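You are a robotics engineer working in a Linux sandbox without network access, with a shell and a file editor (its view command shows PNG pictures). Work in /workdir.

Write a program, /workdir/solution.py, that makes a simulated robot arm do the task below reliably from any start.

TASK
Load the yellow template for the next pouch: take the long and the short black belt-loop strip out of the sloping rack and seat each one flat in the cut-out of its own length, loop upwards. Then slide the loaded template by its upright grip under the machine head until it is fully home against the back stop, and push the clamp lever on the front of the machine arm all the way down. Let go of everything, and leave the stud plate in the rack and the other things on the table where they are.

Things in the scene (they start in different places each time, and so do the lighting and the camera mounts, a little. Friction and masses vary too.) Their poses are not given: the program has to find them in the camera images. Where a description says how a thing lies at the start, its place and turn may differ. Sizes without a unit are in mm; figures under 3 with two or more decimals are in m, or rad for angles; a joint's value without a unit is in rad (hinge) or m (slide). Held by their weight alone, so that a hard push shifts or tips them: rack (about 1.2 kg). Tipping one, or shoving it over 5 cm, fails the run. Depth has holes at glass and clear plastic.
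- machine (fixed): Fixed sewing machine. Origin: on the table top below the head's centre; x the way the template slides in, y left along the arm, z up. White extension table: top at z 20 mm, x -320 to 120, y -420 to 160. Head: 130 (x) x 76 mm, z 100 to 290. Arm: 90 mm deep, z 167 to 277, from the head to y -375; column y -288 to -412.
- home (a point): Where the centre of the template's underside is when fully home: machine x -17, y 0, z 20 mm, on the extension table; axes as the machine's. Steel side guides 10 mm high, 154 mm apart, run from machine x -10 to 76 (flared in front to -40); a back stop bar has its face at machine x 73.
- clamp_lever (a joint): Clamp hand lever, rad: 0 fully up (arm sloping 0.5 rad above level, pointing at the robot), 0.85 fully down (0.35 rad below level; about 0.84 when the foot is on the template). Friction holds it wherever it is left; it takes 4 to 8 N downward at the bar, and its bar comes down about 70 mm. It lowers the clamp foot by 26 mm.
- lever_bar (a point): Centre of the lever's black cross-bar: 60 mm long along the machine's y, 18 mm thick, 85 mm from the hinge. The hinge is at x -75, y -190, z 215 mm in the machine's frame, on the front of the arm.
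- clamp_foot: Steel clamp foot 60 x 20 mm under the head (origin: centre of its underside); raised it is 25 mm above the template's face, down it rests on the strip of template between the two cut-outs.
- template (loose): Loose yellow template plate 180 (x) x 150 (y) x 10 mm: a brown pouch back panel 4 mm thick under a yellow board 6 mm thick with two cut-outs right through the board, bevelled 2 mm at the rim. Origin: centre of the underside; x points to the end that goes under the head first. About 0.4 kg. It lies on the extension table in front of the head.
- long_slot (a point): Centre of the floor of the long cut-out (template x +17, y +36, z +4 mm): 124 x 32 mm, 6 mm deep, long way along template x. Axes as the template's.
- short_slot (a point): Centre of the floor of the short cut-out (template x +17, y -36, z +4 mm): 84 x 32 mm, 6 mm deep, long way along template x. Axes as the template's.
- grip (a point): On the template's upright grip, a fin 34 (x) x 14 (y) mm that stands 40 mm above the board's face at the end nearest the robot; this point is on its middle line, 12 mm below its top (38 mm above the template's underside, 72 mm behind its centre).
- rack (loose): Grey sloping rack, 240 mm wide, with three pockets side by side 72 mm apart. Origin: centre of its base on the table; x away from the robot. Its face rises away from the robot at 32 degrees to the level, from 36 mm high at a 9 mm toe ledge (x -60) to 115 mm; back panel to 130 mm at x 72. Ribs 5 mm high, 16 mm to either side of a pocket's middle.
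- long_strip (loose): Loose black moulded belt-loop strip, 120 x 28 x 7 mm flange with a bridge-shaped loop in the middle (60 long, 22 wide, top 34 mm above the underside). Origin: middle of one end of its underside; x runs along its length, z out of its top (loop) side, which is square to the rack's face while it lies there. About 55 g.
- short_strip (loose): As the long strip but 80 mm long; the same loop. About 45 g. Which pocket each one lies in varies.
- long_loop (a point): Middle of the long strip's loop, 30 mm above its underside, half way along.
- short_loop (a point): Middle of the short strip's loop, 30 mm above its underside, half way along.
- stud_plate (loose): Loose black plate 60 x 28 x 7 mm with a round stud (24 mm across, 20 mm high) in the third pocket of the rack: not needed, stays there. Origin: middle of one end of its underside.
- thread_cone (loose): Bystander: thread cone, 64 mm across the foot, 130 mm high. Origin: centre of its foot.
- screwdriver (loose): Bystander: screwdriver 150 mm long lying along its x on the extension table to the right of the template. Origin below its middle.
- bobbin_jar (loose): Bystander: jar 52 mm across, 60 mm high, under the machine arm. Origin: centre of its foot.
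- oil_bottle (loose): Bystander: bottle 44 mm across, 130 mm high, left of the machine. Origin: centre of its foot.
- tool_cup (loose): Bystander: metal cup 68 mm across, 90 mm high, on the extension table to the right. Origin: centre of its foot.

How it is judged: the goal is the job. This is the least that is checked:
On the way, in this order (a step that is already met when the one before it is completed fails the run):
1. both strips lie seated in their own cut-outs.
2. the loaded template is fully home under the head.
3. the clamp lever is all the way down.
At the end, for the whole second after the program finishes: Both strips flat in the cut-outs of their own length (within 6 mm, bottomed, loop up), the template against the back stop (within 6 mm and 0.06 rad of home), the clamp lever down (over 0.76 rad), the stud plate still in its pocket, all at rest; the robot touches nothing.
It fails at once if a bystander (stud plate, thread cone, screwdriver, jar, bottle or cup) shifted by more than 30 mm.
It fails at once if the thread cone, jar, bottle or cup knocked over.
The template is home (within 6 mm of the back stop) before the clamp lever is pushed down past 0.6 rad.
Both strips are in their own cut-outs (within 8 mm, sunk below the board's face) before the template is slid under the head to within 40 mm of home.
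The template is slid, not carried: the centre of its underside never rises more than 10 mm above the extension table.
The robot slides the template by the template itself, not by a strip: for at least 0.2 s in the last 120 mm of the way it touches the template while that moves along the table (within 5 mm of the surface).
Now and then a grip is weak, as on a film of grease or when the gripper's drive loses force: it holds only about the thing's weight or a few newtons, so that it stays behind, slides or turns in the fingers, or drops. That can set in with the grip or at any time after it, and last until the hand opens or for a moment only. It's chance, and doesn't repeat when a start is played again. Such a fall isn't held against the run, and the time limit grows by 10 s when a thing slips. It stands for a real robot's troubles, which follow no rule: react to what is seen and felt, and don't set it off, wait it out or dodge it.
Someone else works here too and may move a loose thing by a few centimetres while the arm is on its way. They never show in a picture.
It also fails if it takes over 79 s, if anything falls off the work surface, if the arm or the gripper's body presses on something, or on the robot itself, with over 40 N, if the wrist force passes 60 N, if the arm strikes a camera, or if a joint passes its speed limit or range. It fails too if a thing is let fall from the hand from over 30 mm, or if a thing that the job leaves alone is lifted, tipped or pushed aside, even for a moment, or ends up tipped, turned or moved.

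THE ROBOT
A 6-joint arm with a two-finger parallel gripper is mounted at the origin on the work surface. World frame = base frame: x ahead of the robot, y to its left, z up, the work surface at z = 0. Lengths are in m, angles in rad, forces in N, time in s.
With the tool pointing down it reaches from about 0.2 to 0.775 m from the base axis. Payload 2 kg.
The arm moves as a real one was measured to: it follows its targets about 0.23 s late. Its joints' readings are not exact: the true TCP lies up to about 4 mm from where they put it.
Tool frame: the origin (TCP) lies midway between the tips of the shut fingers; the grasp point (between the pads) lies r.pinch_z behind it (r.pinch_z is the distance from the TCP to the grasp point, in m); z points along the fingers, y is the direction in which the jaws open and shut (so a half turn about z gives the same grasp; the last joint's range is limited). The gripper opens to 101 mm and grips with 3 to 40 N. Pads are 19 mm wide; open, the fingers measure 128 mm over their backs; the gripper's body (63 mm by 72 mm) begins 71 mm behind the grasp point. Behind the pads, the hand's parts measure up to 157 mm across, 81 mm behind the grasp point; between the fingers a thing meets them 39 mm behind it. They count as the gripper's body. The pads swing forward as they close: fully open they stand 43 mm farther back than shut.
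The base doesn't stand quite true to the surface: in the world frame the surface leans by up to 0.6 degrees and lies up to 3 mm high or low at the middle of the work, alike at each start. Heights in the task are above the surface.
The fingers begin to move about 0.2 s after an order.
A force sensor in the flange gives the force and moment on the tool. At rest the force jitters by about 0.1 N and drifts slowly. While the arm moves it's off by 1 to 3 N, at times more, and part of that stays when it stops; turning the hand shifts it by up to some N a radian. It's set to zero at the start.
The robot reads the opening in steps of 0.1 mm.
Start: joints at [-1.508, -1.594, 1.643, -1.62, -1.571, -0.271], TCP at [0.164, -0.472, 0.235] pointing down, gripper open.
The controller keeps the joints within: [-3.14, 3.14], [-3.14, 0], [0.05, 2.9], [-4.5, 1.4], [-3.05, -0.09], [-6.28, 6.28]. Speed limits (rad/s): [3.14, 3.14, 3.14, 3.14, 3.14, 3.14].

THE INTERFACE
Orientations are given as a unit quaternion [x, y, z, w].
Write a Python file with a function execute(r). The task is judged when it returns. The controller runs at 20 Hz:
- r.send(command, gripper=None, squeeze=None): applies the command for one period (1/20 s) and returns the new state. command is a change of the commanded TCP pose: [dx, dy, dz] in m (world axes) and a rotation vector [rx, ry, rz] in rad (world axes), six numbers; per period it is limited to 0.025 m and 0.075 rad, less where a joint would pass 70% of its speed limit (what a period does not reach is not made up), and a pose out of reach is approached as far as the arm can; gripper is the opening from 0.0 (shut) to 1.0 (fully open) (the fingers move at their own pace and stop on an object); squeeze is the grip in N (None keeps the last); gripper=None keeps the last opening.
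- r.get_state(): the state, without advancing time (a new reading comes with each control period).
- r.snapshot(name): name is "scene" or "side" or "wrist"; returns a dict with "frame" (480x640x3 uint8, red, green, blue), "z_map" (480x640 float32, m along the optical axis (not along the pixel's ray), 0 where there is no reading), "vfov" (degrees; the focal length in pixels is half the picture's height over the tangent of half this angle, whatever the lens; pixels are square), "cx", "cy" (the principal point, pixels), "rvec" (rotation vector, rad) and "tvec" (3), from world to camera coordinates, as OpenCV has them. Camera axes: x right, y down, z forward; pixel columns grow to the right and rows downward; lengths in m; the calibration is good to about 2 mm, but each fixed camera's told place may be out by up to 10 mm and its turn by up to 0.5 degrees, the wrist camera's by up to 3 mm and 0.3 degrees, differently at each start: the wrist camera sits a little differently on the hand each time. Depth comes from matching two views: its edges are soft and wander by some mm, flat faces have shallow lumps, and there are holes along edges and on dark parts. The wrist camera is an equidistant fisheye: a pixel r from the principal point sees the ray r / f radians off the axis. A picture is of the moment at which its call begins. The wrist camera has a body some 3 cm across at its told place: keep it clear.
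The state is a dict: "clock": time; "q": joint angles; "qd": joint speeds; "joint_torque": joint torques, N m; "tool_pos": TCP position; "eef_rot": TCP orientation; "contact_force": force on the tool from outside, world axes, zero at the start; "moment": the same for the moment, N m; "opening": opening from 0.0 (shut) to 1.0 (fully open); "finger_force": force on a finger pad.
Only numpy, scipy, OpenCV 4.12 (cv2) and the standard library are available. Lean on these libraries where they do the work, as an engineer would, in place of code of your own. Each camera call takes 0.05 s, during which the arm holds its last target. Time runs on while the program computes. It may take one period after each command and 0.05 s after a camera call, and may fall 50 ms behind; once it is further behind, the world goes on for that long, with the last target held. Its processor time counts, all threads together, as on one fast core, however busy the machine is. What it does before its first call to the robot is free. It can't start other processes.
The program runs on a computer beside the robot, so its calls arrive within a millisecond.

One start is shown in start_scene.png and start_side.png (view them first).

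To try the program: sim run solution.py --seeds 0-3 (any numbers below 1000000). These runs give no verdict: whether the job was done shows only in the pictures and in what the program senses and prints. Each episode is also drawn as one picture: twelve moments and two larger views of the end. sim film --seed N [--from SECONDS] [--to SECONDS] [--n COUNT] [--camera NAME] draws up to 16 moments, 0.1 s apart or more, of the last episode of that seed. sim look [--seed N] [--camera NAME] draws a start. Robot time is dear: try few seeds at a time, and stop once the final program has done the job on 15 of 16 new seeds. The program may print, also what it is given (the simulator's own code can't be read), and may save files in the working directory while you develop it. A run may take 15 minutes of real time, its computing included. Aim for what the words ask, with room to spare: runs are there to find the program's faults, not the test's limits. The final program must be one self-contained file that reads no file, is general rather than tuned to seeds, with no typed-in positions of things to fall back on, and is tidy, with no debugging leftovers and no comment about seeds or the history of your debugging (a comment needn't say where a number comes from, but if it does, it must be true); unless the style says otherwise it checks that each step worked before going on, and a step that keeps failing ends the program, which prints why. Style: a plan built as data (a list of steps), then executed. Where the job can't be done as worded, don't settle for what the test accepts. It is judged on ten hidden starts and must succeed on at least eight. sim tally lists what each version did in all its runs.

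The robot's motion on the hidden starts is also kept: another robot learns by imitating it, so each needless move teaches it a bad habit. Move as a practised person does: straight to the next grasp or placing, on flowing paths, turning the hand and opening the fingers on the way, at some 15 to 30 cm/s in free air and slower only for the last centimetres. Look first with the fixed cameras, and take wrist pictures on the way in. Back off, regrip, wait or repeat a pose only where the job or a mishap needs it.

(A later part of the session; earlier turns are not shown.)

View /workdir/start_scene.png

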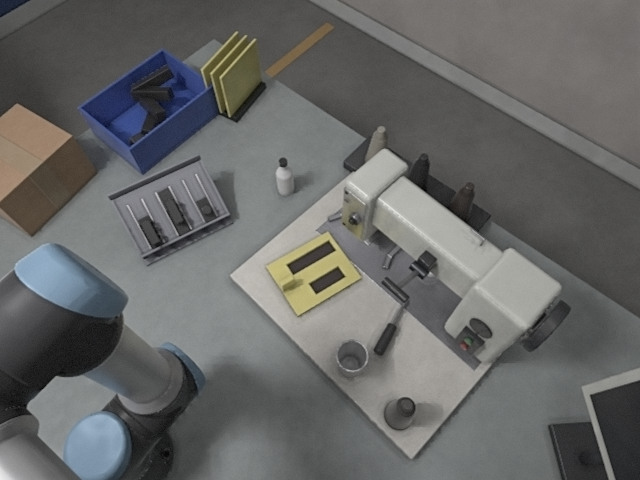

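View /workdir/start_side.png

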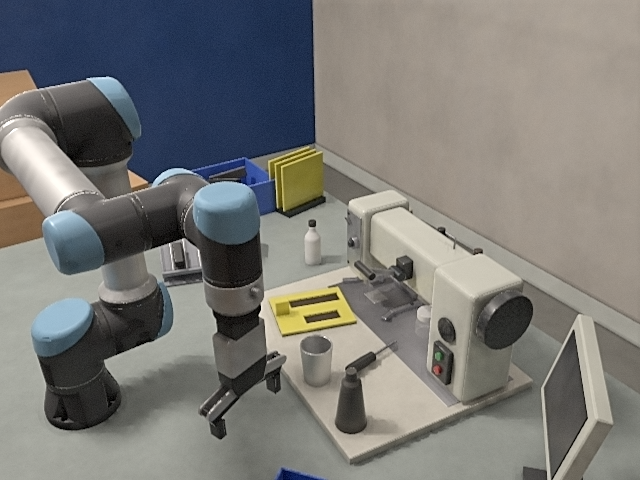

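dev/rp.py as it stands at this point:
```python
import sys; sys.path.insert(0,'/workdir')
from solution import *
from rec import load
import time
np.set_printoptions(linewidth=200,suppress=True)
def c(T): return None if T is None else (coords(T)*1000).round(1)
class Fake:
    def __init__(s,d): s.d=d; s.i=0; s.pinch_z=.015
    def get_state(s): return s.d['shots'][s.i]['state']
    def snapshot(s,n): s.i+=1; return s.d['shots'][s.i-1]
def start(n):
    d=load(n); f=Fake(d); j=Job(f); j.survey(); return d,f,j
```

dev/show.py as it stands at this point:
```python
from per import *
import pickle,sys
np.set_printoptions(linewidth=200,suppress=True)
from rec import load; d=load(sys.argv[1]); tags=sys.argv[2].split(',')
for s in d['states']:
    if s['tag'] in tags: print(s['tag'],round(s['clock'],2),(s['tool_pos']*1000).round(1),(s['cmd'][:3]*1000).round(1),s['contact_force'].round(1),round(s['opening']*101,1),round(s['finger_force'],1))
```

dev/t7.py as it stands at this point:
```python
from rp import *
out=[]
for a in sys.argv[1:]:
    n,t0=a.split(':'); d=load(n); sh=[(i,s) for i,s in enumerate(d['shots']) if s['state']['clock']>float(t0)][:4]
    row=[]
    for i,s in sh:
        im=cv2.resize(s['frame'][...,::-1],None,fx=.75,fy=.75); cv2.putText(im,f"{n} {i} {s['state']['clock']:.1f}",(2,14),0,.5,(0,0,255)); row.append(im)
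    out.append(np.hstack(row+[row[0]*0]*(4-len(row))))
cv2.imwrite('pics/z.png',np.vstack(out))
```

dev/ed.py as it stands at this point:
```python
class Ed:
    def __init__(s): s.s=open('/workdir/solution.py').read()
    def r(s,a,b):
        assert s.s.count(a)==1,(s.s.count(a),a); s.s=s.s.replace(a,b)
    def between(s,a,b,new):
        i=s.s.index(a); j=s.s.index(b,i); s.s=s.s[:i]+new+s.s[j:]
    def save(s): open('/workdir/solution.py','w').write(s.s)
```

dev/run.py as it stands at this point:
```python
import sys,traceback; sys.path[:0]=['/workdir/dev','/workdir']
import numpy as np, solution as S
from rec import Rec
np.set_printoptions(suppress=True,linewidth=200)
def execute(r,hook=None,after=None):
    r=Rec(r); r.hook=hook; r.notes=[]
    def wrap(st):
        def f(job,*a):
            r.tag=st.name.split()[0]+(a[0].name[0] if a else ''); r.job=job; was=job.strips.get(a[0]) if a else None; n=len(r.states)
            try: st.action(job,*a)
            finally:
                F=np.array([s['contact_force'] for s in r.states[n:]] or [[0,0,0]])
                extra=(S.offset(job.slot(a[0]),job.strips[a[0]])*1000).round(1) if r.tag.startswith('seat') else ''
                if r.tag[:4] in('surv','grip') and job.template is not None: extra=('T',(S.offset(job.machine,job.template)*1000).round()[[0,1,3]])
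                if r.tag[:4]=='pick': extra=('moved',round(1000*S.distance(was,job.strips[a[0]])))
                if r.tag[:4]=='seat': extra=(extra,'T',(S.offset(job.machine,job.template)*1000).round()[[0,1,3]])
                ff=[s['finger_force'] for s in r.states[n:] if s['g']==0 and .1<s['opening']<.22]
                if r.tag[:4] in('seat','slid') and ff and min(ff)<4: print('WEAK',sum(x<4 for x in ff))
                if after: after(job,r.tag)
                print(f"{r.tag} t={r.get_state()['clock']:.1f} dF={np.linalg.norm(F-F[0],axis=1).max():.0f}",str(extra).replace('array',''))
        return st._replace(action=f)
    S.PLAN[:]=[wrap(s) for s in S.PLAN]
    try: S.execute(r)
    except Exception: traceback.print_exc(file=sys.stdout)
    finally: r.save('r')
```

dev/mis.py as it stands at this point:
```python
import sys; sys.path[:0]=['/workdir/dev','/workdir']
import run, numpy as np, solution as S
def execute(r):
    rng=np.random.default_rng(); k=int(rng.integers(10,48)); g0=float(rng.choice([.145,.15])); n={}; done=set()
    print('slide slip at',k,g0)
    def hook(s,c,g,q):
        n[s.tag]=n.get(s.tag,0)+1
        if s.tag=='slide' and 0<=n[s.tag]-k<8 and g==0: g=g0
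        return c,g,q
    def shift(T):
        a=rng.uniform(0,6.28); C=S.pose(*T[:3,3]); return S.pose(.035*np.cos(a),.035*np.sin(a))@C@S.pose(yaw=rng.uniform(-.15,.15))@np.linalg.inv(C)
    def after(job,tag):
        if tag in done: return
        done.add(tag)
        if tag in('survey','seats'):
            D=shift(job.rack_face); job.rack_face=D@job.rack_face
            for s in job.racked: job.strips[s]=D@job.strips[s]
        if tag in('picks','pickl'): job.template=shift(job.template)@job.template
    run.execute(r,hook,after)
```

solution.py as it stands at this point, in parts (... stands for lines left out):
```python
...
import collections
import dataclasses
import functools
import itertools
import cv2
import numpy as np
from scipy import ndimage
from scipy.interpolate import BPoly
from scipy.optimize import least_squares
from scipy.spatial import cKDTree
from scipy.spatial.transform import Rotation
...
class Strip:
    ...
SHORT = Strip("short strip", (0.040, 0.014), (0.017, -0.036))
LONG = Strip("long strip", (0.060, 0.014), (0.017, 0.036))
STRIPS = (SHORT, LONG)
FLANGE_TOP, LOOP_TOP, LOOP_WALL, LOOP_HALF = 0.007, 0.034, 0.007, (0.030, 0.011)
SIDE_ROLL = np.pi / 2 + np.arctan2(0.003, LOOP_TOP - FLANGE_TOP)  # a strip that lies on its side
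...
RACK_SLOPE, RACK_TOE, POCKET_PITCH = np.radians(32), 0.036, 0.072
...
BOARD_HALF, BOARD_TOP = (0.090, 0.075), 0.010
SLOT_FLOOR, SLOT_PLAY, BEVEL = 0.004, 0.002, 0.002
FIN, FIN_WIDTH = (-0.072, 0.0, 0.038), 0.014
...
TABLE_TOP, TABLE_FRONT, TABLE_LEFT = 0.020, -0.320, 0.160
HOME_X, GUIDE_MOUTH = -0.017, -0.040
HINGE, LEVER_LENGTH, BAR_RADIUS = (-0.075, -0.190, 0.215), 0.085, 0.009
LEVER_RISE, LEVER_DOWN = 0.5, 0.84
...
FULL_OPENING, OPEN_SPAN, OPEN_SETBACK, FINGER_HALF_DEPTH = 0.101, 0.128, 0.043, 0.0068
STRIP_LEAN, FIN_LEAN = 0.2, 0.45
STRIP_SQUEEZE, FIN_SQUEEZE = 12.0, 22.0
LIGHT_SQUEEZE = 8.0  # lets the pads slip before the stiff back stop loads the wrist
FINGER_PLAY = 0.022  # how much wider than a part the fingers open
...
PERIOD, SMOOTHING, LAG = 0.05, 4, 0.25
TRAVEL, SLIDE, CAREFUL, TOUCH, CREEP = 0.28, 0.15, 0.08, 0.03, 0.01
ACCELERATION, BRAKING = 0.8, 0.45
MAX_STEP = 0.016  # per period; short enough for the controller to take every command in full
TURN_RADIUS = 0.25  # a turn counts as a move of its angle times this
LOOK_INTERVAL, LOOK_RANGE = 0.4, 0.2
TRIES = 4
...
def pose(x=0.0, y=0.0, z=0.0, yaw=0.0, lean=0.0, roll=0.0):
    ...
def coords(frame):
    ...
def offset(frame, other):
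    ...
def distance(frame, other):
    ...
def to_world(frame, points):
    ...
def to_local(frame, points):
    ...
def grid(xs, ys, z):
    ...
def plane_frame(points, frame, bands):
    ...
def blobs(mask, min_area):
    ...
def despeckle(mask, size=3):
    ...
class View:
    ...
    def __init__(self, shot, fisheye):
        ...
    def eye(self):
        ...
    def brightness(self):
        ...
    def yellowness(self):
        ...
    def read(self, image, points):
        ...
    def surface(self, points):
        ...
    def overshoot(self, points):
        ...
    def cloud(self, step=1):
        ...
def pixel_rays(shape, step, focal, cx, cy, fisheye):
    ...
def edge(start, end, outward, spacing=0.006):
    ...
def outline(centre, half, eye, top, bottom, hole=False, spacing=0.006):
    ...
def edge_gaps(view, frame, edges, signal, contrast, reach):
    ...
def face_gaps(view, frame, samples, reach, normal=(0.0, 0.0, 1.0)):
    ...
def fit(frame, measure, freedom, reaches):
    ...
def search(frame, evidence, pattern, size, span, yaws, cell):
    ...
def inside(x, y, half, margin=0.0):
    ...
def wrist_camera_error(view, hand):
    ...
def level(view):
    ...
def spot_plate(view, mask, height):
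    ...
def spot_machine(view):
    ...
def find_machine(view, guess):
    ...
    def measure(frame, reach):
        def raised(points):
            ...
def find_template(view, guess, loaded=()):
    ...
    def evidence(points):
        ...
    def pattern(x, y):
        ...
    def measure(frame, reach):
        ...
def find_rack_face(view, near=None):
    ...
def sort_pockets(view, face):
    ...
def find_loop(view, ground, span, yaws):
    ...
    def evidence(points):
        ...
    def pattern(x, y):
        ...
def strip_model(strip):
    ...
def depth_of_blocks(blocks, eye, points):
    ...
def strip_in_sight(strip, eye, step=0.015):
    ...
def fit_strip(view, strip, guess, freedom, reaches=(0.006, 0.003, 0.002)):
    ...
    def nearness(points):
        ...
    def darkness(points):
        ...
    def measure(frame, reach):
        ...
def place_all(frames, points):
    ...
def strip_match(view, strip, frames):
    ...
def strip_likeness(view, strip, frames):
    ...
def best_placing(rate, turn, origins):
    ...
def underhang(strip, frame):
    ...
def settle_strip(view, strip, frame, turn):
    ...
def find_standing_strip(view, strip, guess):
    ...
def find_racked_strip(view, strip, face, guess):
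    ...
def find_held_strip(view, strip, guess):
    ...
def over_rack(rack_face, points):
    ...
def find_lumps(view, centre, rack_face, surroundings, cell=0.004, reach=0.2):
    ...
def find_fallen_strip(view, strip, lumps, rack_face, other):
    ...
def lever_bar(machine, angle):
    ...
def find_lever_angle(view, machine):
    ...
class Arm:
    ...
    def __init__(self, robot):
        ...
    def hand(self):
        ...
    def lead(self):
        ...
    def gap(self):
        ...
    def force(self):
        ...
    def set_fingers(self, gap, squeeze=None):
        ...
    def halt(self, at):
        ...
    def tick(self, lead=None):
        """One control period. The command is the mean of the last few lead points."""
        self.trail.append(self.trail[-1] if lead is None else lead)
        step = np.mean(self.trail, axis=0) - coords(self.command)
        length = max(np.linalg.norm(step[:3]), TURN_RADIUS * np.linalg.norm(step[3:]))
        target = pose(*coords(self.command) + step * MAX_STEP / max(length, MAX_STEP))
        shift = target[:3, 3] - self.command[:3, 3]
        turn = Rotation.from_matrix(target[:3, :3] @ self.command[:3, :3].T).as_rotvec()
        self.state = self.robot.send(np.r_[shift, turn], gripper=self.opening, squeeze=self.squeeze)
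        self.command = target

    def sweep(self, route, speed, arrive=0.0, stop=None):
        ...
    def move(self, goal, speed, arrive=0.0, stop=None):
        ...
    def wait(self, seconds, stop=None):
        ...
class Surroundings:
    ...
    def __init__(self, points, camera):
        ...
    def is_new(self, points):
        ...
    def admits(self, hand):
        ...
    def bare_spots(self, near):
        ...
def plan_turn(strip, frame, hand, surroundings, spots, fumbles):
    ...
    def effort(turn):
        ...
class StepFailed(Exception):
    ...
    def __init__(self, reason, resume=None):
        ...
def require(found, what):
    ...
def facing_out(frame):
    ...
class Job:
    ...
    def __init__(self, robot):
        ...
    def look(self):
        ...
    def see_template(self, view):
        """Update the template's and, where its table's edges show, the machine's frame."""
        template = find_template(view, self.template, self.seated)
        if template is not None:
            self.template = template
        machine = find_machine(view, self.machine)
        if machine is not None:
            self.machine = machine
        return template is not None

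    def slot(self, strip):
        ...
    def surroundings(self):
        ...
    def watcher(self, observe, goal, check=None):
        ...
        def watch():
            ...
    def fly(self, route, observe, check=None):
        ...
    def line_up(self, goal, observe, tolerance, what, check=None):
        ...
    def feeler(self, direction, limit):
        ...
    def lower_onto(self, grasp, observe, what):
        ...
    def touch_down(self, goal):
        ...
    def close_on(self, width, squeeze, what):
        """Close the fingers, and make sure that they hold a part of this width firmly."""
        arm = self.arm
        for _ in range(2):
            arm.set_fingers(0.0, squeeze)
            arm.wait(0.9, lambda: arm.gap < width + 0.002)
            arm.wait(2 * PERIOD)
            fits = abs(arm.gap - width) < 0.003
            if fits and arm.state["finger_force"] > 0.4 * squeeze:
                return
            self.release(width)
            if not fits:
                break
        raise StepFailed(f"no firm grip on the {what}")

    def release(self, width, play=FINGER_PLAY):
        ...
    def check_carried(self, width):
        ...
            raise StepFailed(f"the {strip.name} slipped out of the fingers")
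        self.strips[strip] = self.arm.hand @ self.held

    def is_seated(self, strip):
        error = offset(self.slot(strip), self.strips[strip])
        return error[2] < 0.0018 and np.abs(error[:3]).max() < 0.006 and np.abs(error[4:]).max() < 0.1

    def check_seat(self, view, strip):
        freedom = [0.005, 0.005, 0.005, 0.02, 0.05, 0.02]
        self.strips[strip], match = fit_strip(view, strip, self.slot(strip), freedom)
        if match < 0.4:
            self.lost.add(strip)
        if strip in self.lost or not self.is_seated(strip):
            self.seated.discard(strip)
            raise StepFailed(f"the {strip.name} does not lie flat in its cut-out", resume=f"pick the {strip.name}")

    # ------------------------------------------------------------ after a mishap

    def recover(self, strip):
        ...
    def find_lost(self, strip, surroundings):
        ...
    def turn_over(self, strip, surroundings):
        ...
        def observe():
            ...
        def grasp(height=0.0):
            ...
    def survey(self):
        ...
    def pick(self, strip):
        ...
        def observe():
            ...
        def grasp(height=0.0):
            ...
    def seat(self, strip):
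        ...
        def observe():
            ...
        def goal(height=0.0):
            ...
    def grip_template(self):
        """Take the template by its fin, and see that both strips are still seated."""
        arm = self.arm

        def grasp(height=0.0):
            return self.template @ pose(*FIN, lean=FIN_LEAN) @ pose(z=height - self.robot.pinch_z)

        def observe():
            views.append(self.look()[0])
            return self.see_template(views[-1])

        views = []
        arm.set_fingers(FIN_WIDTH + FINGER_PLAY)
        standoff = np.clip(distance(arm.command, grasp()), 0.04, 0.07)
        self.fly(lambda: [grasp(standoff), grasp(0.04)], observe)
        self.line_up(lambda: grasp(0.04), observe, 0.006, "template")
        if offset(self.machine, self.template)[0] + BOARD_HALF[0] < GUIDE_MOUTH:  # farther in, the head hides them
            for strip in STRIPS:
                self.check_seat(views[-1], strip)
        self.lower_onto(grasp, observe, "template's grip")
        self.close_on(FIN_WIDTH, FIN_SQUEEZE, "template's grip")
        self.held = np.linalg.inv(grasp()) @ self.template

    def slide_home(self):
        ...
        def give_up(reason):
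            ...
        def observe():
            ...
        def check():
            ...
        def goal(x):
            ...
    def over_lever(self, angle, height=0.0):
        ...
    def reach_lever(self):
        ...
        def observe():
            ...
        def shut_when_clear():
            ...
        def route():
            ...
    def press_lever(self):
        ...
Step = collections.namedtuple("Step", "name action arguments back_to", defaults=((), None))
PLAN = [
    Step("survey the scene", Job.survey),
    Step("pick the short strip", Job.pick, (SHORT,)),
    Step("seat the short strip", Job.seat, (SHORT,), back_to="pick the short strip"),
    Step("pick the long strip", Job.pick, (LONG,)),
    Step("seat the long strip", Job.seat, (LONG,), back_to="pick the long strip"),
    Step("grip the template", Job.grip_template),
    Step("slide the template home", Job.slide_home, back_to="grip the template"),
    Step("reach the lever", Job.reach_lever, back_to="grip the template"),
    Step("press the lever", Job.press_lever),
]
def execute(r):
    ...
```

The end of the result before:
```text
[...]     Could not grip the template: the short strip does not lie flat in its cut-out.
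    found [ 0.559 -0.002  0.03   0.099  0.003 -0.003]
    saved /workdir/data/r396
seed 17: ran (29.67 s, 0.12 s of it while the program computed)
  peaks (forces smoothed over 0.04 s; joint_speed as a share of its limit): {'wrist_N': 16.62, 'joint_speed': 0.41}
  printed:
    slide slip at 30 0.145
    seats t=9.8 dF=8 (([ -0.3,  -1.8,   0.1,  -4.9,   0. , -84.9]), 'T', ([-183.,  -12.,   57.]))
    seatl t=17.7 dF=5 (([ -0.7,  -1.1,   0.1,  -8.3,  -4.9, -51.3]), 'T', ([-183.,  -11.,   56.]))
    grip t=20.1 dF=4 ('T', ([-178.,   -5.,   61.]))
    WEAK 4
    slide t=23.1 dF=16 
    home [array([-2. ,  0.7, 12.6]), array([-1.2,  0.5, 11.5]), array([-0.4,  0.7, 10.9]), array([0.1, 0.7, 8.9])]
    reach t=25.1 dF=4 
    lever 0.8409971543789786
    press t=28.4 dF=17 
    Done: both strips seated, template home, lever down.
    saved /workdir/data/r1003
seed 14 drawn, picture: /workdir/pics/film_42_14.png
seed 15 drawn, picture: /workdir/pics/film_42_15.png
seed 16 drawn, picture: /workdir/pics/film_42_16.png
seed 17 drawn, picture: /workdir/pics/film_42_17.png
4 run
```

```bash
cd /workdir; cat > dev/drift.py <<'E'
from rp import *
for n in sys.argv[1:]:
    d=load(n); S=d['states']; p=d['shots'][0]['state']['tool_pos'].copy(); prev=None; o=[]
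    for a,b in zip(S,S[1:]):
        p+=a['cmd'][:3]
        if a['tag']!=b['tag']: o.append(f"{a['tag']} {np.linalg.norm(p-a['tool_pos'])*1000:.1f}")
    q=np.array([s['qd'] for s in S]); i=np.abs(q).max(1).argmax()
    print(n,o,'qd',S[i]['clock'],S[i]['tag'],q[i].round(2),S[i]['q'].round(2),S[i]['tool_pos'].round(3))
E
python3 dev/drift.py r219 r396 r7842 r1003 r2762; python3 dev/show.py r219 picks | awk '$2>1.2&&$2<4.5&&NR%2==0'; python3 dev/show.py r396 picks | tail -25;  python3 dev/t7.py r396:19.5 r396:22; sim film --seed 16 --from 20 --to 25.4 --n 8 --camera side
```

View /workdir/pics/z.png

```text
r219 ['picks 9.6', 'seats 7.8', 'picks 9.8', 'seats 7.9', 'picks 9.8', 'seats 7.9', 'picks 9.8'] qd 2.9833 picks [ 1.07  0.08  0.53 -1.67  0.14  1.47] [-0.69 -2.36  2.49 -1.74 -0.9   1.57] [0.368 0.139 0.153]
r396 ['picks 0.2', 'seats 0.0', 'pickl 0.3', 'seatl 0.4', 'grip 0.3', 'slide 4.5', 'grip 3.8', 'picks 0.3'] qd 3.4417 picks [ 0.45  0.39  0.12 -1.06  0.15  0.85] [-0.29 -1.59  2.1  -2.14 -0.88  1.67] [0.532 0.201 0.149]
r7842 ['picks 0.2', 'seats 0.1', 'pickl 0.3', 'seatl 0.1', 'grip 0.3', 'slide 4.5', 'grip 0.3', 'slide 0.5', 'reach 24.9'] qd 24.675 reach [-0.19 -0.21 -0.63  1.15 -0.03 -0.21] [-0.4  -1.6   1.91 -2.22 -1.46  2.84] [ 0.589 -0.065  0.191]
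r1003 ['picks 0.2', 'seats 0.1', 'pickl 0.2', 'seatl 0.0', 'grip 0.3', 'slide 0.3', 'reach 24.2'] qd 3.475 picks [ 0.57  0.44  0.2  -1.27  0.14  0.97] [-0.25 -1.82  2.28 -2.1  -0.89  1.67] [0.435 0.245 0.148]
r2762 ['picks 0.2', 'seats 0.0', 'pickl 0.2', 'seatl 0.1', 'grip 0.3', 'slide 0.5', 'reach 24.6'] qd 3.3 picks [ 0.8   0.52  0.32 -1.75  0.13  1.38] [-0.36 -2.03  2.41 -2.03 -0.89  1.68] [0.399 0.217 0.148]
picks 1.28 [ 220.4 -298.3  220.7] [ 4.3 13.3 -1.3] [-0.1 -0.4 -1.1] 43.9 0.0
picks 1.38 [ 228.9 -271.8  218.2] [ 4.3 13.2 -1.4] [-1.6  0.2 -0.2] 43.9 0.0
picks 1.48 [ 237.5 -245.2  215.6] [ 4.3 13.2 -1.5] [-0.9 -2.6 -0.1] 43.9 0.0
picks 1.58 [ 246.1 -218.7  212.9] [ 4.4 13.2 -1.5] [ 1.  -1.2 -0.7] 43.9 0.0
picks 1.68 [ 254.8 -192.2  210. ] [ 4.4 13.2 -1.6] [ 0.4  0.5 -1.7] 43.9 0.0
picks 1.78 [ 263.5 -165.7  207. ] [ 4.4 13.2 -1.7] [1.7 0.9 0.5] 43.9 0.0
picks 1.88 [ 272.3 -139.2  203.9] [ 4.5 13.2 -1.8] [-0.2 -0.6  0.7] 43.9 0.0
picks 1.98 [ 281.1 -112.8  200.6] [ 4.5 13.1 -1.9] [-0.7  0.4 -2.8] 43.9 0.0
picks 2.08 [290.  -86.5 197. ] [ 4.5 13.1 -2.1] [0.9 1.6 0.1] 43.9 0.0
picks 2.18 [299.1 -60.2 193.3] [ 4.6 13.1 -2.2] [-1.1  1.3  0.5] 43.9 0.0
picks 2.28 [308.2 -34.  189.2] [ 4.6 13.  -2.4] [-1.6  0.8  1.2] 43.9 0.0
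picks 2.38 [317.4  -7.9 184.9] [ 4.7 12.9 -2.6] [-1.9  3.4  1.5] 43.9 0.0
picks 2.48 [326.8  17.9 180.1] [ 4.7 12.9 -2.9] [-1.   1.5 -0.5] 43.9 0.0
picks 2.58 [336.4  43.5 174.7] [ 4.8 12.7 -3.3] [1.8 1.5 1.2] 43.9 0.0
picks 2.73 [349.3  78.7 166.6] [ 3.3 15.4 -2.6] [ 0.1 -0.7  0.1] 43.9 0.0
picks 2.83 [356.4 100.8 161.8] [ 3.3 15.4 -3. ] [-1.3  0.6  1. ] 43.9 0.0
picks 2.93 [363.8 125.9 156.1] [ 5.3 14.1 -5.3] [-0.7  1.1  0.1] 43.9 0.0
picks 3.08 [375.2 162.7 145.7] [ 4.8  9.5 -5.1] [-0.8  0.3 -1.2] 43.9 0.0
picks 3.18 [381.3 181.8 139.8] [ 3.5  5.5 -4.5] [1.2 2.  0.1] 43.9 0.0
picks 3.33 [390.6 204.6 129.5] [ 2.1  2.8 -4.1] [0.2 0.6 1.3] 43.9 0.0
picks 3.43 [394.8 214.6 123.4] [ 1.5  1.5 -3.4] [0.4 1.9 0.9] 43.9 0.0
picks 3.53 [398.4 221.4 117.1] [ 1.5  1.4 -3.4] [0.9 0.3 0.4] 43.9 0.0
picks 3.63 [401.7 226.2 110.5] [ 1.5  1.4 -3.4] [-1.   1.2 -1.3] 43.9 0.0
picks 3.78 [405.7 231.5 101.2] [ 1.4  1.6 -3.5] [ 0.5  0.9 -0.2] 43.9 0.0
picks 3.88 [408.1 234.3  95.7] [ 1.3  1.6 -3.4] [ 0.3  1.1 -0. ] 43.9 0.0
picks 3.98 [410.6 237.3  89.6] [ 0.8  0.9 -2. ] [-0.1  1.1  1.1] 43.9 0.0
picks 4.08 [412.9 239.9  83.8] [ 0.2  0.2 -0.4] [ 0.5  0.7 -0.5] 43.9 0.0
picks 4.18 [414.5 241.9  79.5] [0. 0. 0.] [-0.5  0.5  0. ] 43.9 0.0
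picks 4.28 [415.4 242.9  77.2] [0. 0. 0.] [-0.3  0.7  0.1] 43.9 0.0
picks 4.38 [415.8 243.4  76.1] [0. 0. 0.] [-0.1  1.5 -0.1] 43.9 0.0
picks 4.48 [416.  243.7  75.7] [0. 0. 0.] [ 0.2  0.7 -0.1] 32.7 0.0
picks 22.6 [556.3   2.2  96.9] [-0.1  0.1 -3.5] [-2.7  3.3 -0.6] 43.9 0.0
picks 22.65 [557.4   2.8  93.6] [ 0.1 -0.5 -4. ] [-2.9  3.2 -0.4] 43.9 0.0
picks 22.7 [558.1   3.2  90. ] [ 0.1 -0.5 -4. ] [-2.7  3.2  0.8] 43.9 0.0
picks 22.75 [558.6   3.4  86.4] [ 0.1 -0.5 -4. ] [-2.1  3.6  0.6] 43.9 0.0
picks 22.8 [559.    3.4  82.7] [ 0.1 -0.5 -4. ] [-2.   3.8  1. ] 43.9 0.0
picks 22.9 [559.4   3.   75.3] [ 0.  -0.5 -4. ] [-1.6  3.4  0.3] 43.9 0.0
picks 22.95 [559.5   2.8  72.1] [ 0.  -0.5 -4. ] [-2.7  3.1  0.5] 43.9 0.0
picks 23.0 [559.6   2.5  69.1] [ 0.  -0.5 -4. ] [-2.7  2.9  0.6] 43.9 0.0
picks 23.05 [559.8   2.1  65.8] [ 0.  -0.5 -3.9] [-2.4  2.5 -0.4] 43.9 0.0
picks 23.1 [559.8   1.7  62.4] [ 0.  -0.4 -3.3] [-2.4  2.8 -0.7] 43.9 0.0
picks 23.15 [559.9   1.3  58.8] [ 0.  -0.3 -2.4] [-2.5  3.8  0.1] 43.9 0.0
picks 23.2 [559.9   0.9  55.3] [ 0.  -0.2 -1.4] [-2.2  2.9  0.2] 43.9 0.0
picks 23.25 [559.9   0.5  52.1] [ 0.  -0.1 -0.5] [-1.8  3.2 -0. ] 43.9 0.0
picks 23.3 [559.9   0.2  49.3] [0. 0. 0.] [-2.3  2.  -0. ] 43.9 0.0
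picks 23.35 [560.   -0.1  47.3] [0. 0. 0.] [-2.3  2.5 -0.2] 43.9 0.0
picks 23.4 [559.9  -0.2  45.7] [0. 0. 0.] [-1.6  2.2  0.1] 43.9 0.0
picks 23.45 [559.9  -0.4  44.6] [0. 0. 0.] [-1.7  2.5  0.5] 43.9 0.0
picks 23.5 [559.9  -0.5  43.8] [0. 0. 0.] [-1.8  2.5 -0.3] 43.9 0.0
picks 23.55 [559.9  -0.5  43.3] [0. 0. 0.] [-2.4  2.7 -0.3] 43.9 0.0
picks 23.6 [560.   -0.6  43. ] [0. 0. 0.] [-2.2  2.8 -0.1] 39.0 0.0
picks 23.65 [560.   -0.6  42.8] [0. 0. 0.] [-2.   2.8  0.1] 32.7 0.0
picks 23.7 [560.   -0.6  42.7] [0. 0. 0.] [-1.8  2.7 -0.3] 26.2 0.0
picks 23.75 [560.1  -0.7  42.7] [0. 0. 0.] [-2.8  2.9  3.1] 21.8 10.5
picks 23.8 [560.1  -0.7  42.7] [0. 0. 0.] [-3.3  3.   2.9] 21.8 10.6
picks 23.85 [560.1  -0.7  42.7] [0. 0. 0.] [-3.   3.5  3. ] 21.8 10.6
picture: /workdir/pics/part_0_16.png
```

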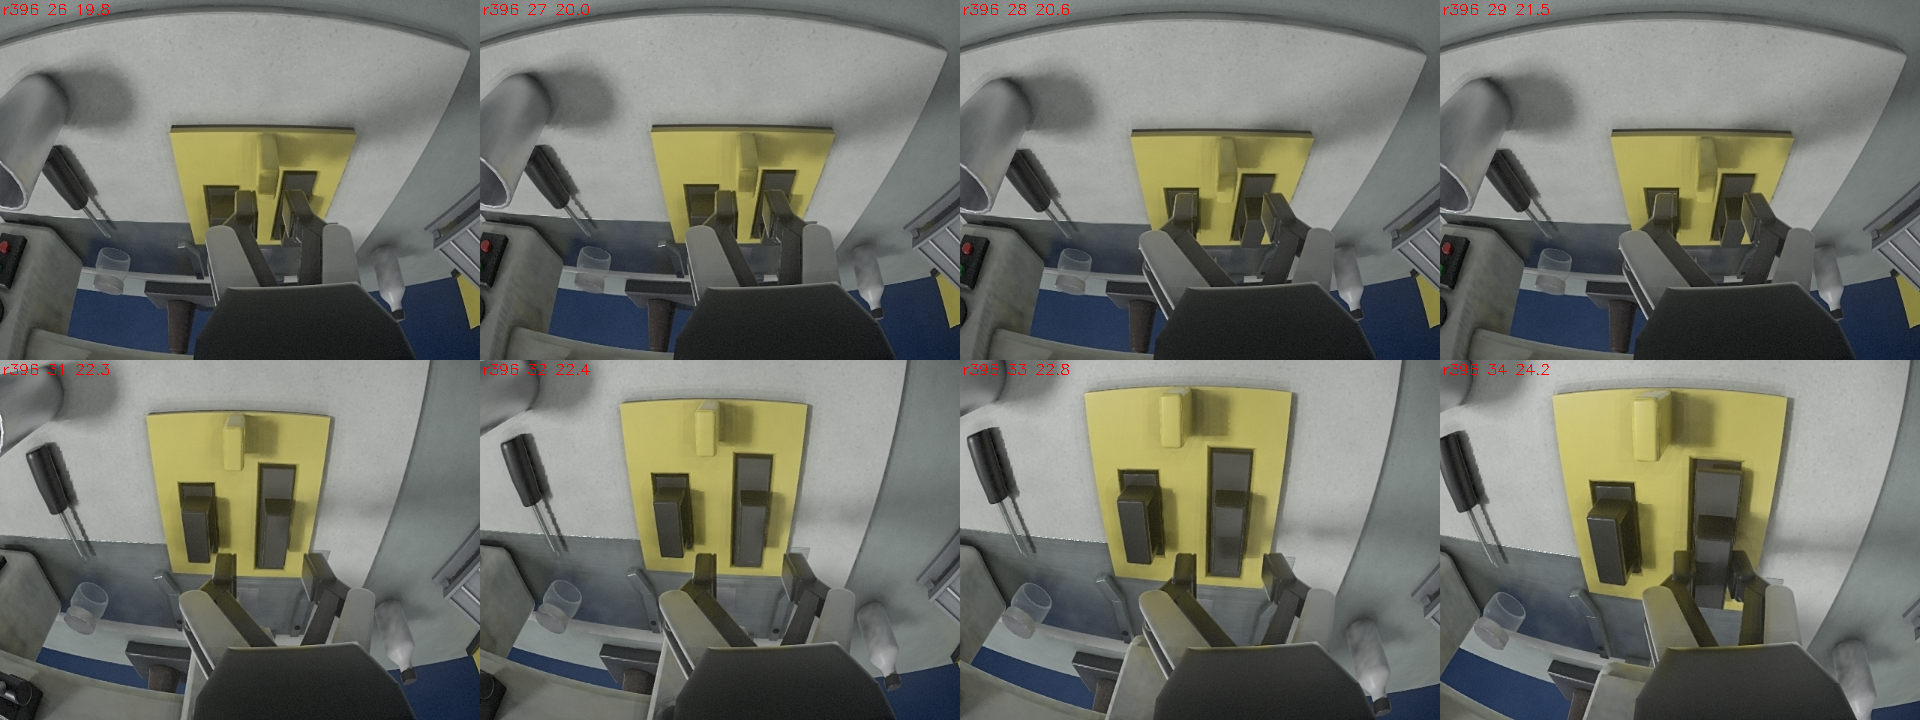

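```bash
cd /workdir/dev; python3 - <<'E'
from ed import Ed
e=Ed()
e.r('''MAX_STEP = 0.016  # per period; short enough for the controller to take every command in full
''','''MAX_STEP, MAX_JOINT_STEP = 0.016, 0.08  # per period; small enough for the controller to take in full
LINKS = ((0.1625, 0, -np.pi / 2), (0, 0.425, 0), (0, 0.3922, 0),  # Denavit-Hartenberg d, a, alpha
         (0.1333, 0, -np.pi / 2), (-0.0997, 0, np.pi / 2), (0, 0, 0))
''')
e.r('class Arm:\n','''def jacobian(joints, tcp):
    """The TCP's velocity and the hand's rate of turn per unit speed of each joint."""
    frame, columns = np.eye(4), []
    for angle, (d, a, alpha) in zip(joints, LINKS):
        axis = frame[:3, 2]
        columns.append(np.r_[np.cross(axis, tcp - frame[:3, 3]), axis])
        frame = frame @ pose(a * np.cos(angle), a * np.sin(angle), d, yaw=angle, roll=alpha)
    return np.array(columns).T


class Arm:
''')
e.save()
E
cd ..; cat > dev/t13.py <<'E'
from rp import *
import solution as S
d=load('r219')['states'][20:75]
for a4 in (1,-1):
 for s5 in (1,-1):
  for a5 in (1,-1):
    S.LINKS=((0.1625, 0, -np.pi / 2), (0, 0.425, 0), (0, 0.3922, 0),(0.1333, 0, -a4*np.pi / 2), (s5*0.0997, 0, a5*np.pi / 2), (0, 0, 0)); E=[]
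    for a,b in zip(d,d[1:]):
        tw=np.r_[b['tool_pos']-a['tool_pos'],(Rotation.from_quat(b['eef_rot'])*Rotation.from_quat(a['eef_rot']).inv()).as_rotvec()]
        E.append(np.linalg.solve(jacobian((a['q']+b['q'])/2,(a['tool_pos']+b['tool_pos'])/2),tw)-(b['q']-a['q']))
    print(a4,s5,a5,np.abs(E).max().round(5))
E
python3 dev/t13.py
```

```text
1 1 1 0.00079
1 1 -1 0.29662
1 -1 1 5.72624
1 -1 -1 5.82572
-1 1 1 5.72624
-1 1 -1 5.82572
-1 -1 1 0.24739
-1 -1 -1 0.29662
```

```bash
cd /workdir/dev; python3 - <<'E'
from ed import Ed
e=Ed()
e.r('(-0.0997, 0, np.pi / 2)','(0.0997, 0, np.pi / 2)')
e.between('''        step = np.mean(self.trail''','    def sweep','''        now, aim = coords(self.command), np.mean(self.trail, axis=0)
        twist = self.twist_to(pose(*aim))
        joints = np.asarray(self.state["q"]) + LAG * np.asarray(self.state["qd"])
        joint_step = np.linalg.lstsq(jacobian(joints, self.command[:3, 3]), twist, rcond=None)[0]
        excess = max(1.0, np.linalg.norm(twist[:3]) / MAX_STEP, TURN_RADIUS * np.linalg.norm(twist[3:]) / MAX_STEP,
                     np.abs(joint_step).max() / MAX_JOINT_STEP)
        target = pose(*now + (aim - now) / excess)
        self.state = self.robot.send(self.twist_to(target), gripper=self.opening, squeeze=self.squeeze)
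        self.command = target
        self.speed /= excess ** 0.25

    def twist_to(self, target):
        turn = Rotation.from_matrix(target[:3, :3] @ self.command[:3, :3].T).as_rotvec()
        return np.r_[target[:3, 3] - self.command[:3, 3], turn]

    def resync(self):
        """At rest and unloaded: if the controller has dropped part of a command, adopt the hand's true pose."""
        if distance(self.hand, self.command) > 0.002:
            self.command = self.hand
            self.halt(self.command)

''')
e.r('"""One control period. The command is the mean of the last few lead points."""','"""One control period: head for the mean of the last few lead points, within the speed limits."""')
e.r('''            if fits and arm.state["finger_force"] > 0.4 * squeeze:
''','''            if fits and arm.state["finger_force"] > 0.4 * squeeze:
                arm.resync()
''')
e.r('''            self.template = template
        machine = find_machine''','''            self.template = template
            self.strips.update({strip: self.slot(strip) for strip in self.seated})
        machine = find_machine''')
e.r('''    def check_seat(self, view, strip):
''','''    def check_seat(self, view, strip):
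        """Fail the step if the picture shows that the strip is not in its seat."""
        loop = to_world(self.slot(strip), grid(np.linspace(-0.025, 0.025, 9), [-0.007, 0.0, 0.007], LOOP_TOP))
        if (view.overshoot(loop) < -0.025).mean() > 0.25:  # hidden by a finger or by the head
            return
''')
e.r('''        if offset(self.machine, self.template)[0] + BOARD_HALF[0] < GUIDE_MOUTH:  # farther in, the head hides them
''','''        if offset(self.machine, self.template)[0] + BOARD_HALF[0] < GUIDE_MOUTH:  # strips still within reach
''')
e.save()
s=open('run.py').read()
s=s.replace("    S.PLAN[:]","""    fs=S.fit_strip; cs=S.Job.check_seat; M=[]
    def check(job,view,strip):
        def f(*a,**k):
            o=fs(*a,**k); M.append((round(float(o[1]),2),round(float(S.offset(job.slot(strip),o[0])[2])*1000,1))); return o
        S.fit_strip=f
        try: cs(job,view,strip)
        finally: S.fit_strip=fs
    S.Job.check_seat=check
    S.PLAN[:]""").replace("finally: r.save('r')","finally: print('seatchecks',M); r.save('r')")
open('run.py','w').write(s)
E
cd ..; sed -i 's/rng.integers(10,48)/rng.integers(8,20)/' dev/mis.py; sim run dev/mis.py --seeds 14-14 | grep -v -e survey; sim run dev/mis.py --seeds 16-16 | grep -v -e survey; python3 dev/drift.py r219 r396
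```

```text
seed 14: ran (29.3 s, 0.05 s of it while the program computed)
  peaks (forces smoothed over 0.04 s; joint_speed as a share of its limit): {'wrist_N': 21.34, 'joint_speed': 0.44}
  printed:
    slide slip at 13 0.15
    picks t=4.8 dF=6 ('moved', 44)
    seats t=8.4 dF=9 (([ -0.1,   0.4,   0.2,  -6.6,   1.2, -13.2]), 'T', ([-158.,   -7.,  109.]))
    pickl t=11.8 dF=4 ('moved', 38)
    seatl t=15.1 dF=7 (([ -0.6,  -1.5,  -0.1, -11.3,  -3.4, -52.9]), 'T', ([-158.,   -7.,  108.]))
    grip t=17.4 dF=5 ('T', ([-159.,    5.,  120.]))
    slide t=19.4 dF=7 
    Could not slide the template home: the grip on the template gave way.
    grip t=20.9 dF=5 ('T', ([-112.,   -1.,    0.]))
    slide t=22.9 dF=20 
    home [array([0. , 0.3, 4.6]), array([0.4, 0.1, 5.9]), array([0.5, 0. , 6.1]), array([0.6, 0.4, 9.3])]
    reach t=24.8 dF=4 
    lever 0.8406680264541285
    press t=28.0 dF=17 
    Done: both strips seated, template home, lever down.
    seatchecks [(0.9, 0.2), (0.87, -0.1), (0.8, 0.0)]
    saved /workdir/data/r219
seed 14 drawn, picture: /workdir/pics/film_43_14.png
1 run
seed 16: ran (30.83 s, 0.13 s of it while the program computed)
  peaks (forces smoothed over 0.04 s; joint_speed as a share of its limit): {'wrist_N': 18.32, 'joint_speed': 0.37}
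  printed:
    slide slip at 14 0.15
    picks t=5.3 dF=5 ('moved', 33)
    seats t=8.8 dF=7 (([-0.6,  0.6,  0.2, -2.8, -4.4, -2. ]), 'T', ([-165.,  -33.,  204.]))
    pickl t=13.1 dF=4 ('moved', 37)
    seatl t=16.4 dF=12 (([ 0.2,  0.4, -0.1,  4.4, -6.1,  7.3]), 'T', ([-165.,  -32.,  208.]))
    grip t=18.8 dF=4 ('T', ([-163.,  -27.,  204.]))
    slide t=20.8 dF=8 
    Could not slide the template home: the grip on the template gave way.
    grip t=22.3 dF=6 ('T', ([-128.,   -2.,   10.]))
    slide t=24.4 dF=14 
    home [array([-1. , -0.3, -1.4]), array([-0.4, -0.3,  1. ]), array([ 0.5, -0.2,  2.1]), array([0.6, 0.2, 5.4])]
    reach t=26.4 dF=4 
    lever 0.8313834537104904
    press t=29.5 dF=19 
    Done: both strips seated, template home, lever down.
    seatchecks [(0.94, 0.2), (0.83, -0.1), (0.88, -0.2)]
    saved /workdir/data/r396
seed 16 drawn, picture: /workdir/pics/film_44_16.png
1 run
r219 ['picks 0.3', 'seats 0.1', 'pickl 0.2', 'seatl 0.1', 'grip 0.3', 'slide 4.5', 'grip 0.3', 'slide 0.4', 'reach 24.1'] qd 5.45 seats [-0.37 -0.75 -0.36  1.34 -0.05 -0.26] [-0.25 -2.01  2.66 -2.67 -0.97  2.22] [0.412 0.229 0.11 ]
r396 ['picks 0.3', 'seats 0.1', 'pickl 0.2', 'seatl 0.4', 'grip 0.3', 'slide 4.5', 'grip 0.3', 'slide 0.5', 'reach 23.8'] qd 25.4333 reach [-0.2  -0.19 -0.67  1.17 -0.06 -0.23] [-0.45 -1.71  2.   -2.19 -1.43  2.74] [ 0.545 -0.062  0.19 ]
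```

```bash
cd /workdir; cat > dev/prof.py <<'E'
from rp import *
import os
def H(st):
    T=pose(*st['tool_pos']); T[:3,:3]=Rotation.from_quat(st['eef_rot']).as_matrix()@np.diag([-1,1,-1]); return T
def box(P,c,h): return np.linalg.norm(np.maximum(np.abs(P-c)-h,0),axis=-1).min()*1000
for n in sys.argv[1:]:
    try: d,f,j=start(n)
    except Exception: continue
    S=d['states']; q=np.array([s['q'] for s in S])
    for i,s in enumerate(d['shots']):
        if s['tag']=='grip' and s['state']['clock']<19.5 or s['tag']=='seatl': f.i=i; j.see_template(j.look()[0])
    sc=to_world(j.machine,j.scene); L=j.scene; b=np.median(sc[(L[:,1]>.165)&(L[:,1]<.33)&(L[:,0]>-.09)&(L[:,0]<.12)&(L[:,2]>.118)],0)
    R=dict(fin=99,loop=99,bar=99,bottle=999,knob=99)
    for s in S:
        h=H(s); g=s['opening']*.0505; fing=to_world(h,np.array([(x,sg*(g+y),z+.004) for x in(-.009,.009) for y in (0,.014) for sg in(-1,1) for z in np.arange(0,.05,.005)]))
        body=to_world(h,np.array([(.036,y,z) for y in(-.036,0,.036) for z in np.arange(.086,.3,.01)])); B=to_local(j.machine,body)
        R['knob']=min(R['knob'],box(B,(0,0,.195),(.087,.015,.02)),box(B,(0,0,.195),(.068,.038,.095)))
        if s['tag'][:4]=='seat':
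            st=SHORT if s['tag'][4]=='s' else LONG; P=to_world(h@np.linalg.inv(pose(z=.014,lean=.2)),strip_model(st)[2][:,0])
            R['fin']=min(R['fin'],box(to_local(j.template,P),(-.072,0,.03),(.017,.007,.02)))
            R['bottle']=min(R['bottle'],box(P,(*b[:2],.065),(.022,.022,.065)))
        if s['tag']=='pickl': R['loop']=min(R['loop'],box(to_local(j.template,fing),(.017,-.036,.02),(.03,.011,.018)))
        if s['tag']=='grip' and s['opening']>.33: R['gfin']=min(R.get('gfin',99),box(to_local(j.template,fing),(-.072,0,.03),(.017,.007,.02)),box(to_local(j.template,fing),(.017,.036,.02),(.03,.011,.018)))
        if s['tag']=='reach': R['bar']=min(R['bar'],box(to_local(j.machine,fing),(-.15,-.19,.256),(.009,.03,.009)))
    print(n,'q3max',q[:,2].max().round(2),'q5',q[:,4].max().round(2),{k:round(float(v)) for k,v in R.items()})
d=load(sys.argv[1]); S=d['states']; t=np.array([s['clock'] for s in S]); p=np.array([s['tool_pos'] for s in S]); v=np.linalg.norm(np.diff(p,axis=0),axis=1)/np.diff(t)
im=np.full((360,1700,3),255,np.uint8); cv2.polylines(im,[np.c_[t[1:]*55,340-v*1000].astype(np.int32)],False,(0,0,0)); cv2.polylines(im,[np.c_[t*55,340-p[:,2]*1000].astype(np.int32)],False,(255,0,0))
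for a,b in zip(S,S[1:]):
    if a['tag']!=b['tag']: cv2.putText(im,'|'+b['tag'],(int(b['clock']*55),15),0,.5,(0,0,255))
cv2.imwrite('pics/z.png',im)
E
python3 dev/prof.py r4920 r219 r396 r2762 r6068 r8454 r6966 r1003 r7842 2>&1 | grep -v -i -e warn -e return -e ret
```

View /workdir/pics/z.png

```text
r4920 q3max 2.59 q5 -0.83 {'fin': 20, 'loop': 8, 'bar': 47, 'bottle': 55, 'knob': 13, 'gfin': 6}
r219 q3max 2.7 q5 -0.89 {'fin': 20, 'loop': 8, 'bar': 47, 'bottle': 139, 'knob': 9, 'gfin': 0}
r396 q3max 2.55 q5 -0.85 {'fin': 20, 'loop': 9, 'bar': 47, 'bottle': 63, 'knob': 0, 'gfin': 2}
r2762 q3max 2.53 q5 -0.88 {'fin': 20, 'loop': 8, 'bar': 47, 'bottle': 105, 'knob': 14, 'gfin': 6}
r6068 q3max 2.48 q5 -0.88 {'fin': 19, 'loop': 9, 'bar': 47, 'bottle': 71, 'knob': 14, 'gfin': 6}
r8454 q3max 2.52 q5 -0.87 {'fin': 19, 'loop': 9, 'bar': 47, 'bottle': 66, 'knob': 14, 'gfin': 6}
r6966 q3max 2.49 q5 -0.84 {'fin': 20, 'loop': 8, 'bar': 47, 'bottle': 999, 'knob': 14, 'gfin': 6}
r1003 q3max 2.45 q5 -0.84 {'fin': 21, 'loop': 8, 'bar': 47, 'bottle': 38, 'knob': 9, 'gfin': 5}
r7842 q3max 2.47 q5 -0.83 {'fin': 19, 'loop': 8, 'bar': 47, 'bottle': 58, 'knob': 14, 'gfin': 0}
```

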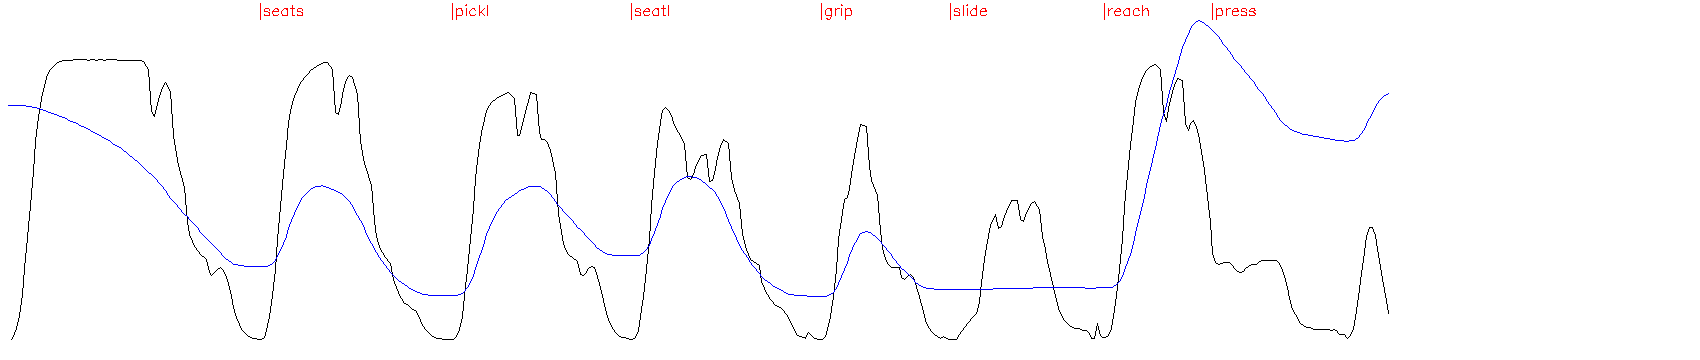

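```bash
cd /workdir; cat > dev/t14.py <<'E'
import sys; a=sys.argv[1:]; sys.argv=['x','r4920']
import io,contextlib
with contextlib.redirect_stdout(io.StringIO()): from prof import *
for n in a:
    d,f,j=start(n)
    for i,s in enumerate(d['shots']):
        if s['tag']=='grip': f.i=i; j.see_template(j.look()[0])
    o={}
    for s in d['states']:
        B=to_local(j.machine,to_world(H(s),np.array([(.036,y,z) for y in(-.036,0,.036) for z in np.arange(.086,.3,.01)])))
        v=min(box(B,(0,0,.195),(.087,.015,.02)),box(B,(0,0,.195),(.068,.038,.095)))
        if v<o.get(s['tag'],(99,))[0]: o[s['tag']]=(round(float(v)),round(s['clock'],1))
    print(n,o)
E
python3 dev/t14.py r396 r219 r4920 r1003 2>&1 | tail -4
```

```text
  File "/workdir/dev/rec.py", line 18, in load
    return dict(states=pickle.load(open(d+'/states.pkl','rb')),shots=[pickle.load(open(d+'/'+f,'rb')) for f in sorted(os.listdir(d)) if f[0].isdigit()])
                                   ~~~~^^^^^^^^^^^^^^^^^^^^^^
FileNotFoundError: [Errno 2] No such file or directory: '/workdir/data/clock/states.pkl'
```

```bash
cd /workdir; sed -i 's/for n in a:/for n in names:/; s/import sys; a=sys.argv/import sys; names=sys.argv/' dev/t14.py; python3 dev/t14.py r396 r219 r4920 r1003 2>&1 | tail -4
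```

```text
r396 {'seats': (23, 7.2), 'pickl': (8, 9.8), 'seatl': (1, 14.9), 'grip': (51, 17.0), 'slide': (16, 24.4), 'reach': (14, 25.0)}
r219 {'seats': (40, 7.2), 'pickl': (41, 8.9), 'seatl': (44, 13.8), 'grip': (46, 15.6), 'slide': (11, 22.9), 'reach': (9, 23.4)}
r4920 {'seats': (61, 7.0), 'pickl': (47, 9.2), 'seatl': (51, 13.2), 'grip': (59, 15.3), 'slide': (15, 20.0), 'reach': (13, 20.6)}
r1003 {'seats': (58, 8.6), 'pickl': (39, 10.8), 'seatl': (53, 16.2), 'grip': (60, 18.2), 'slide': (10, 22.9), 'reach': (9, 23.7)}
```

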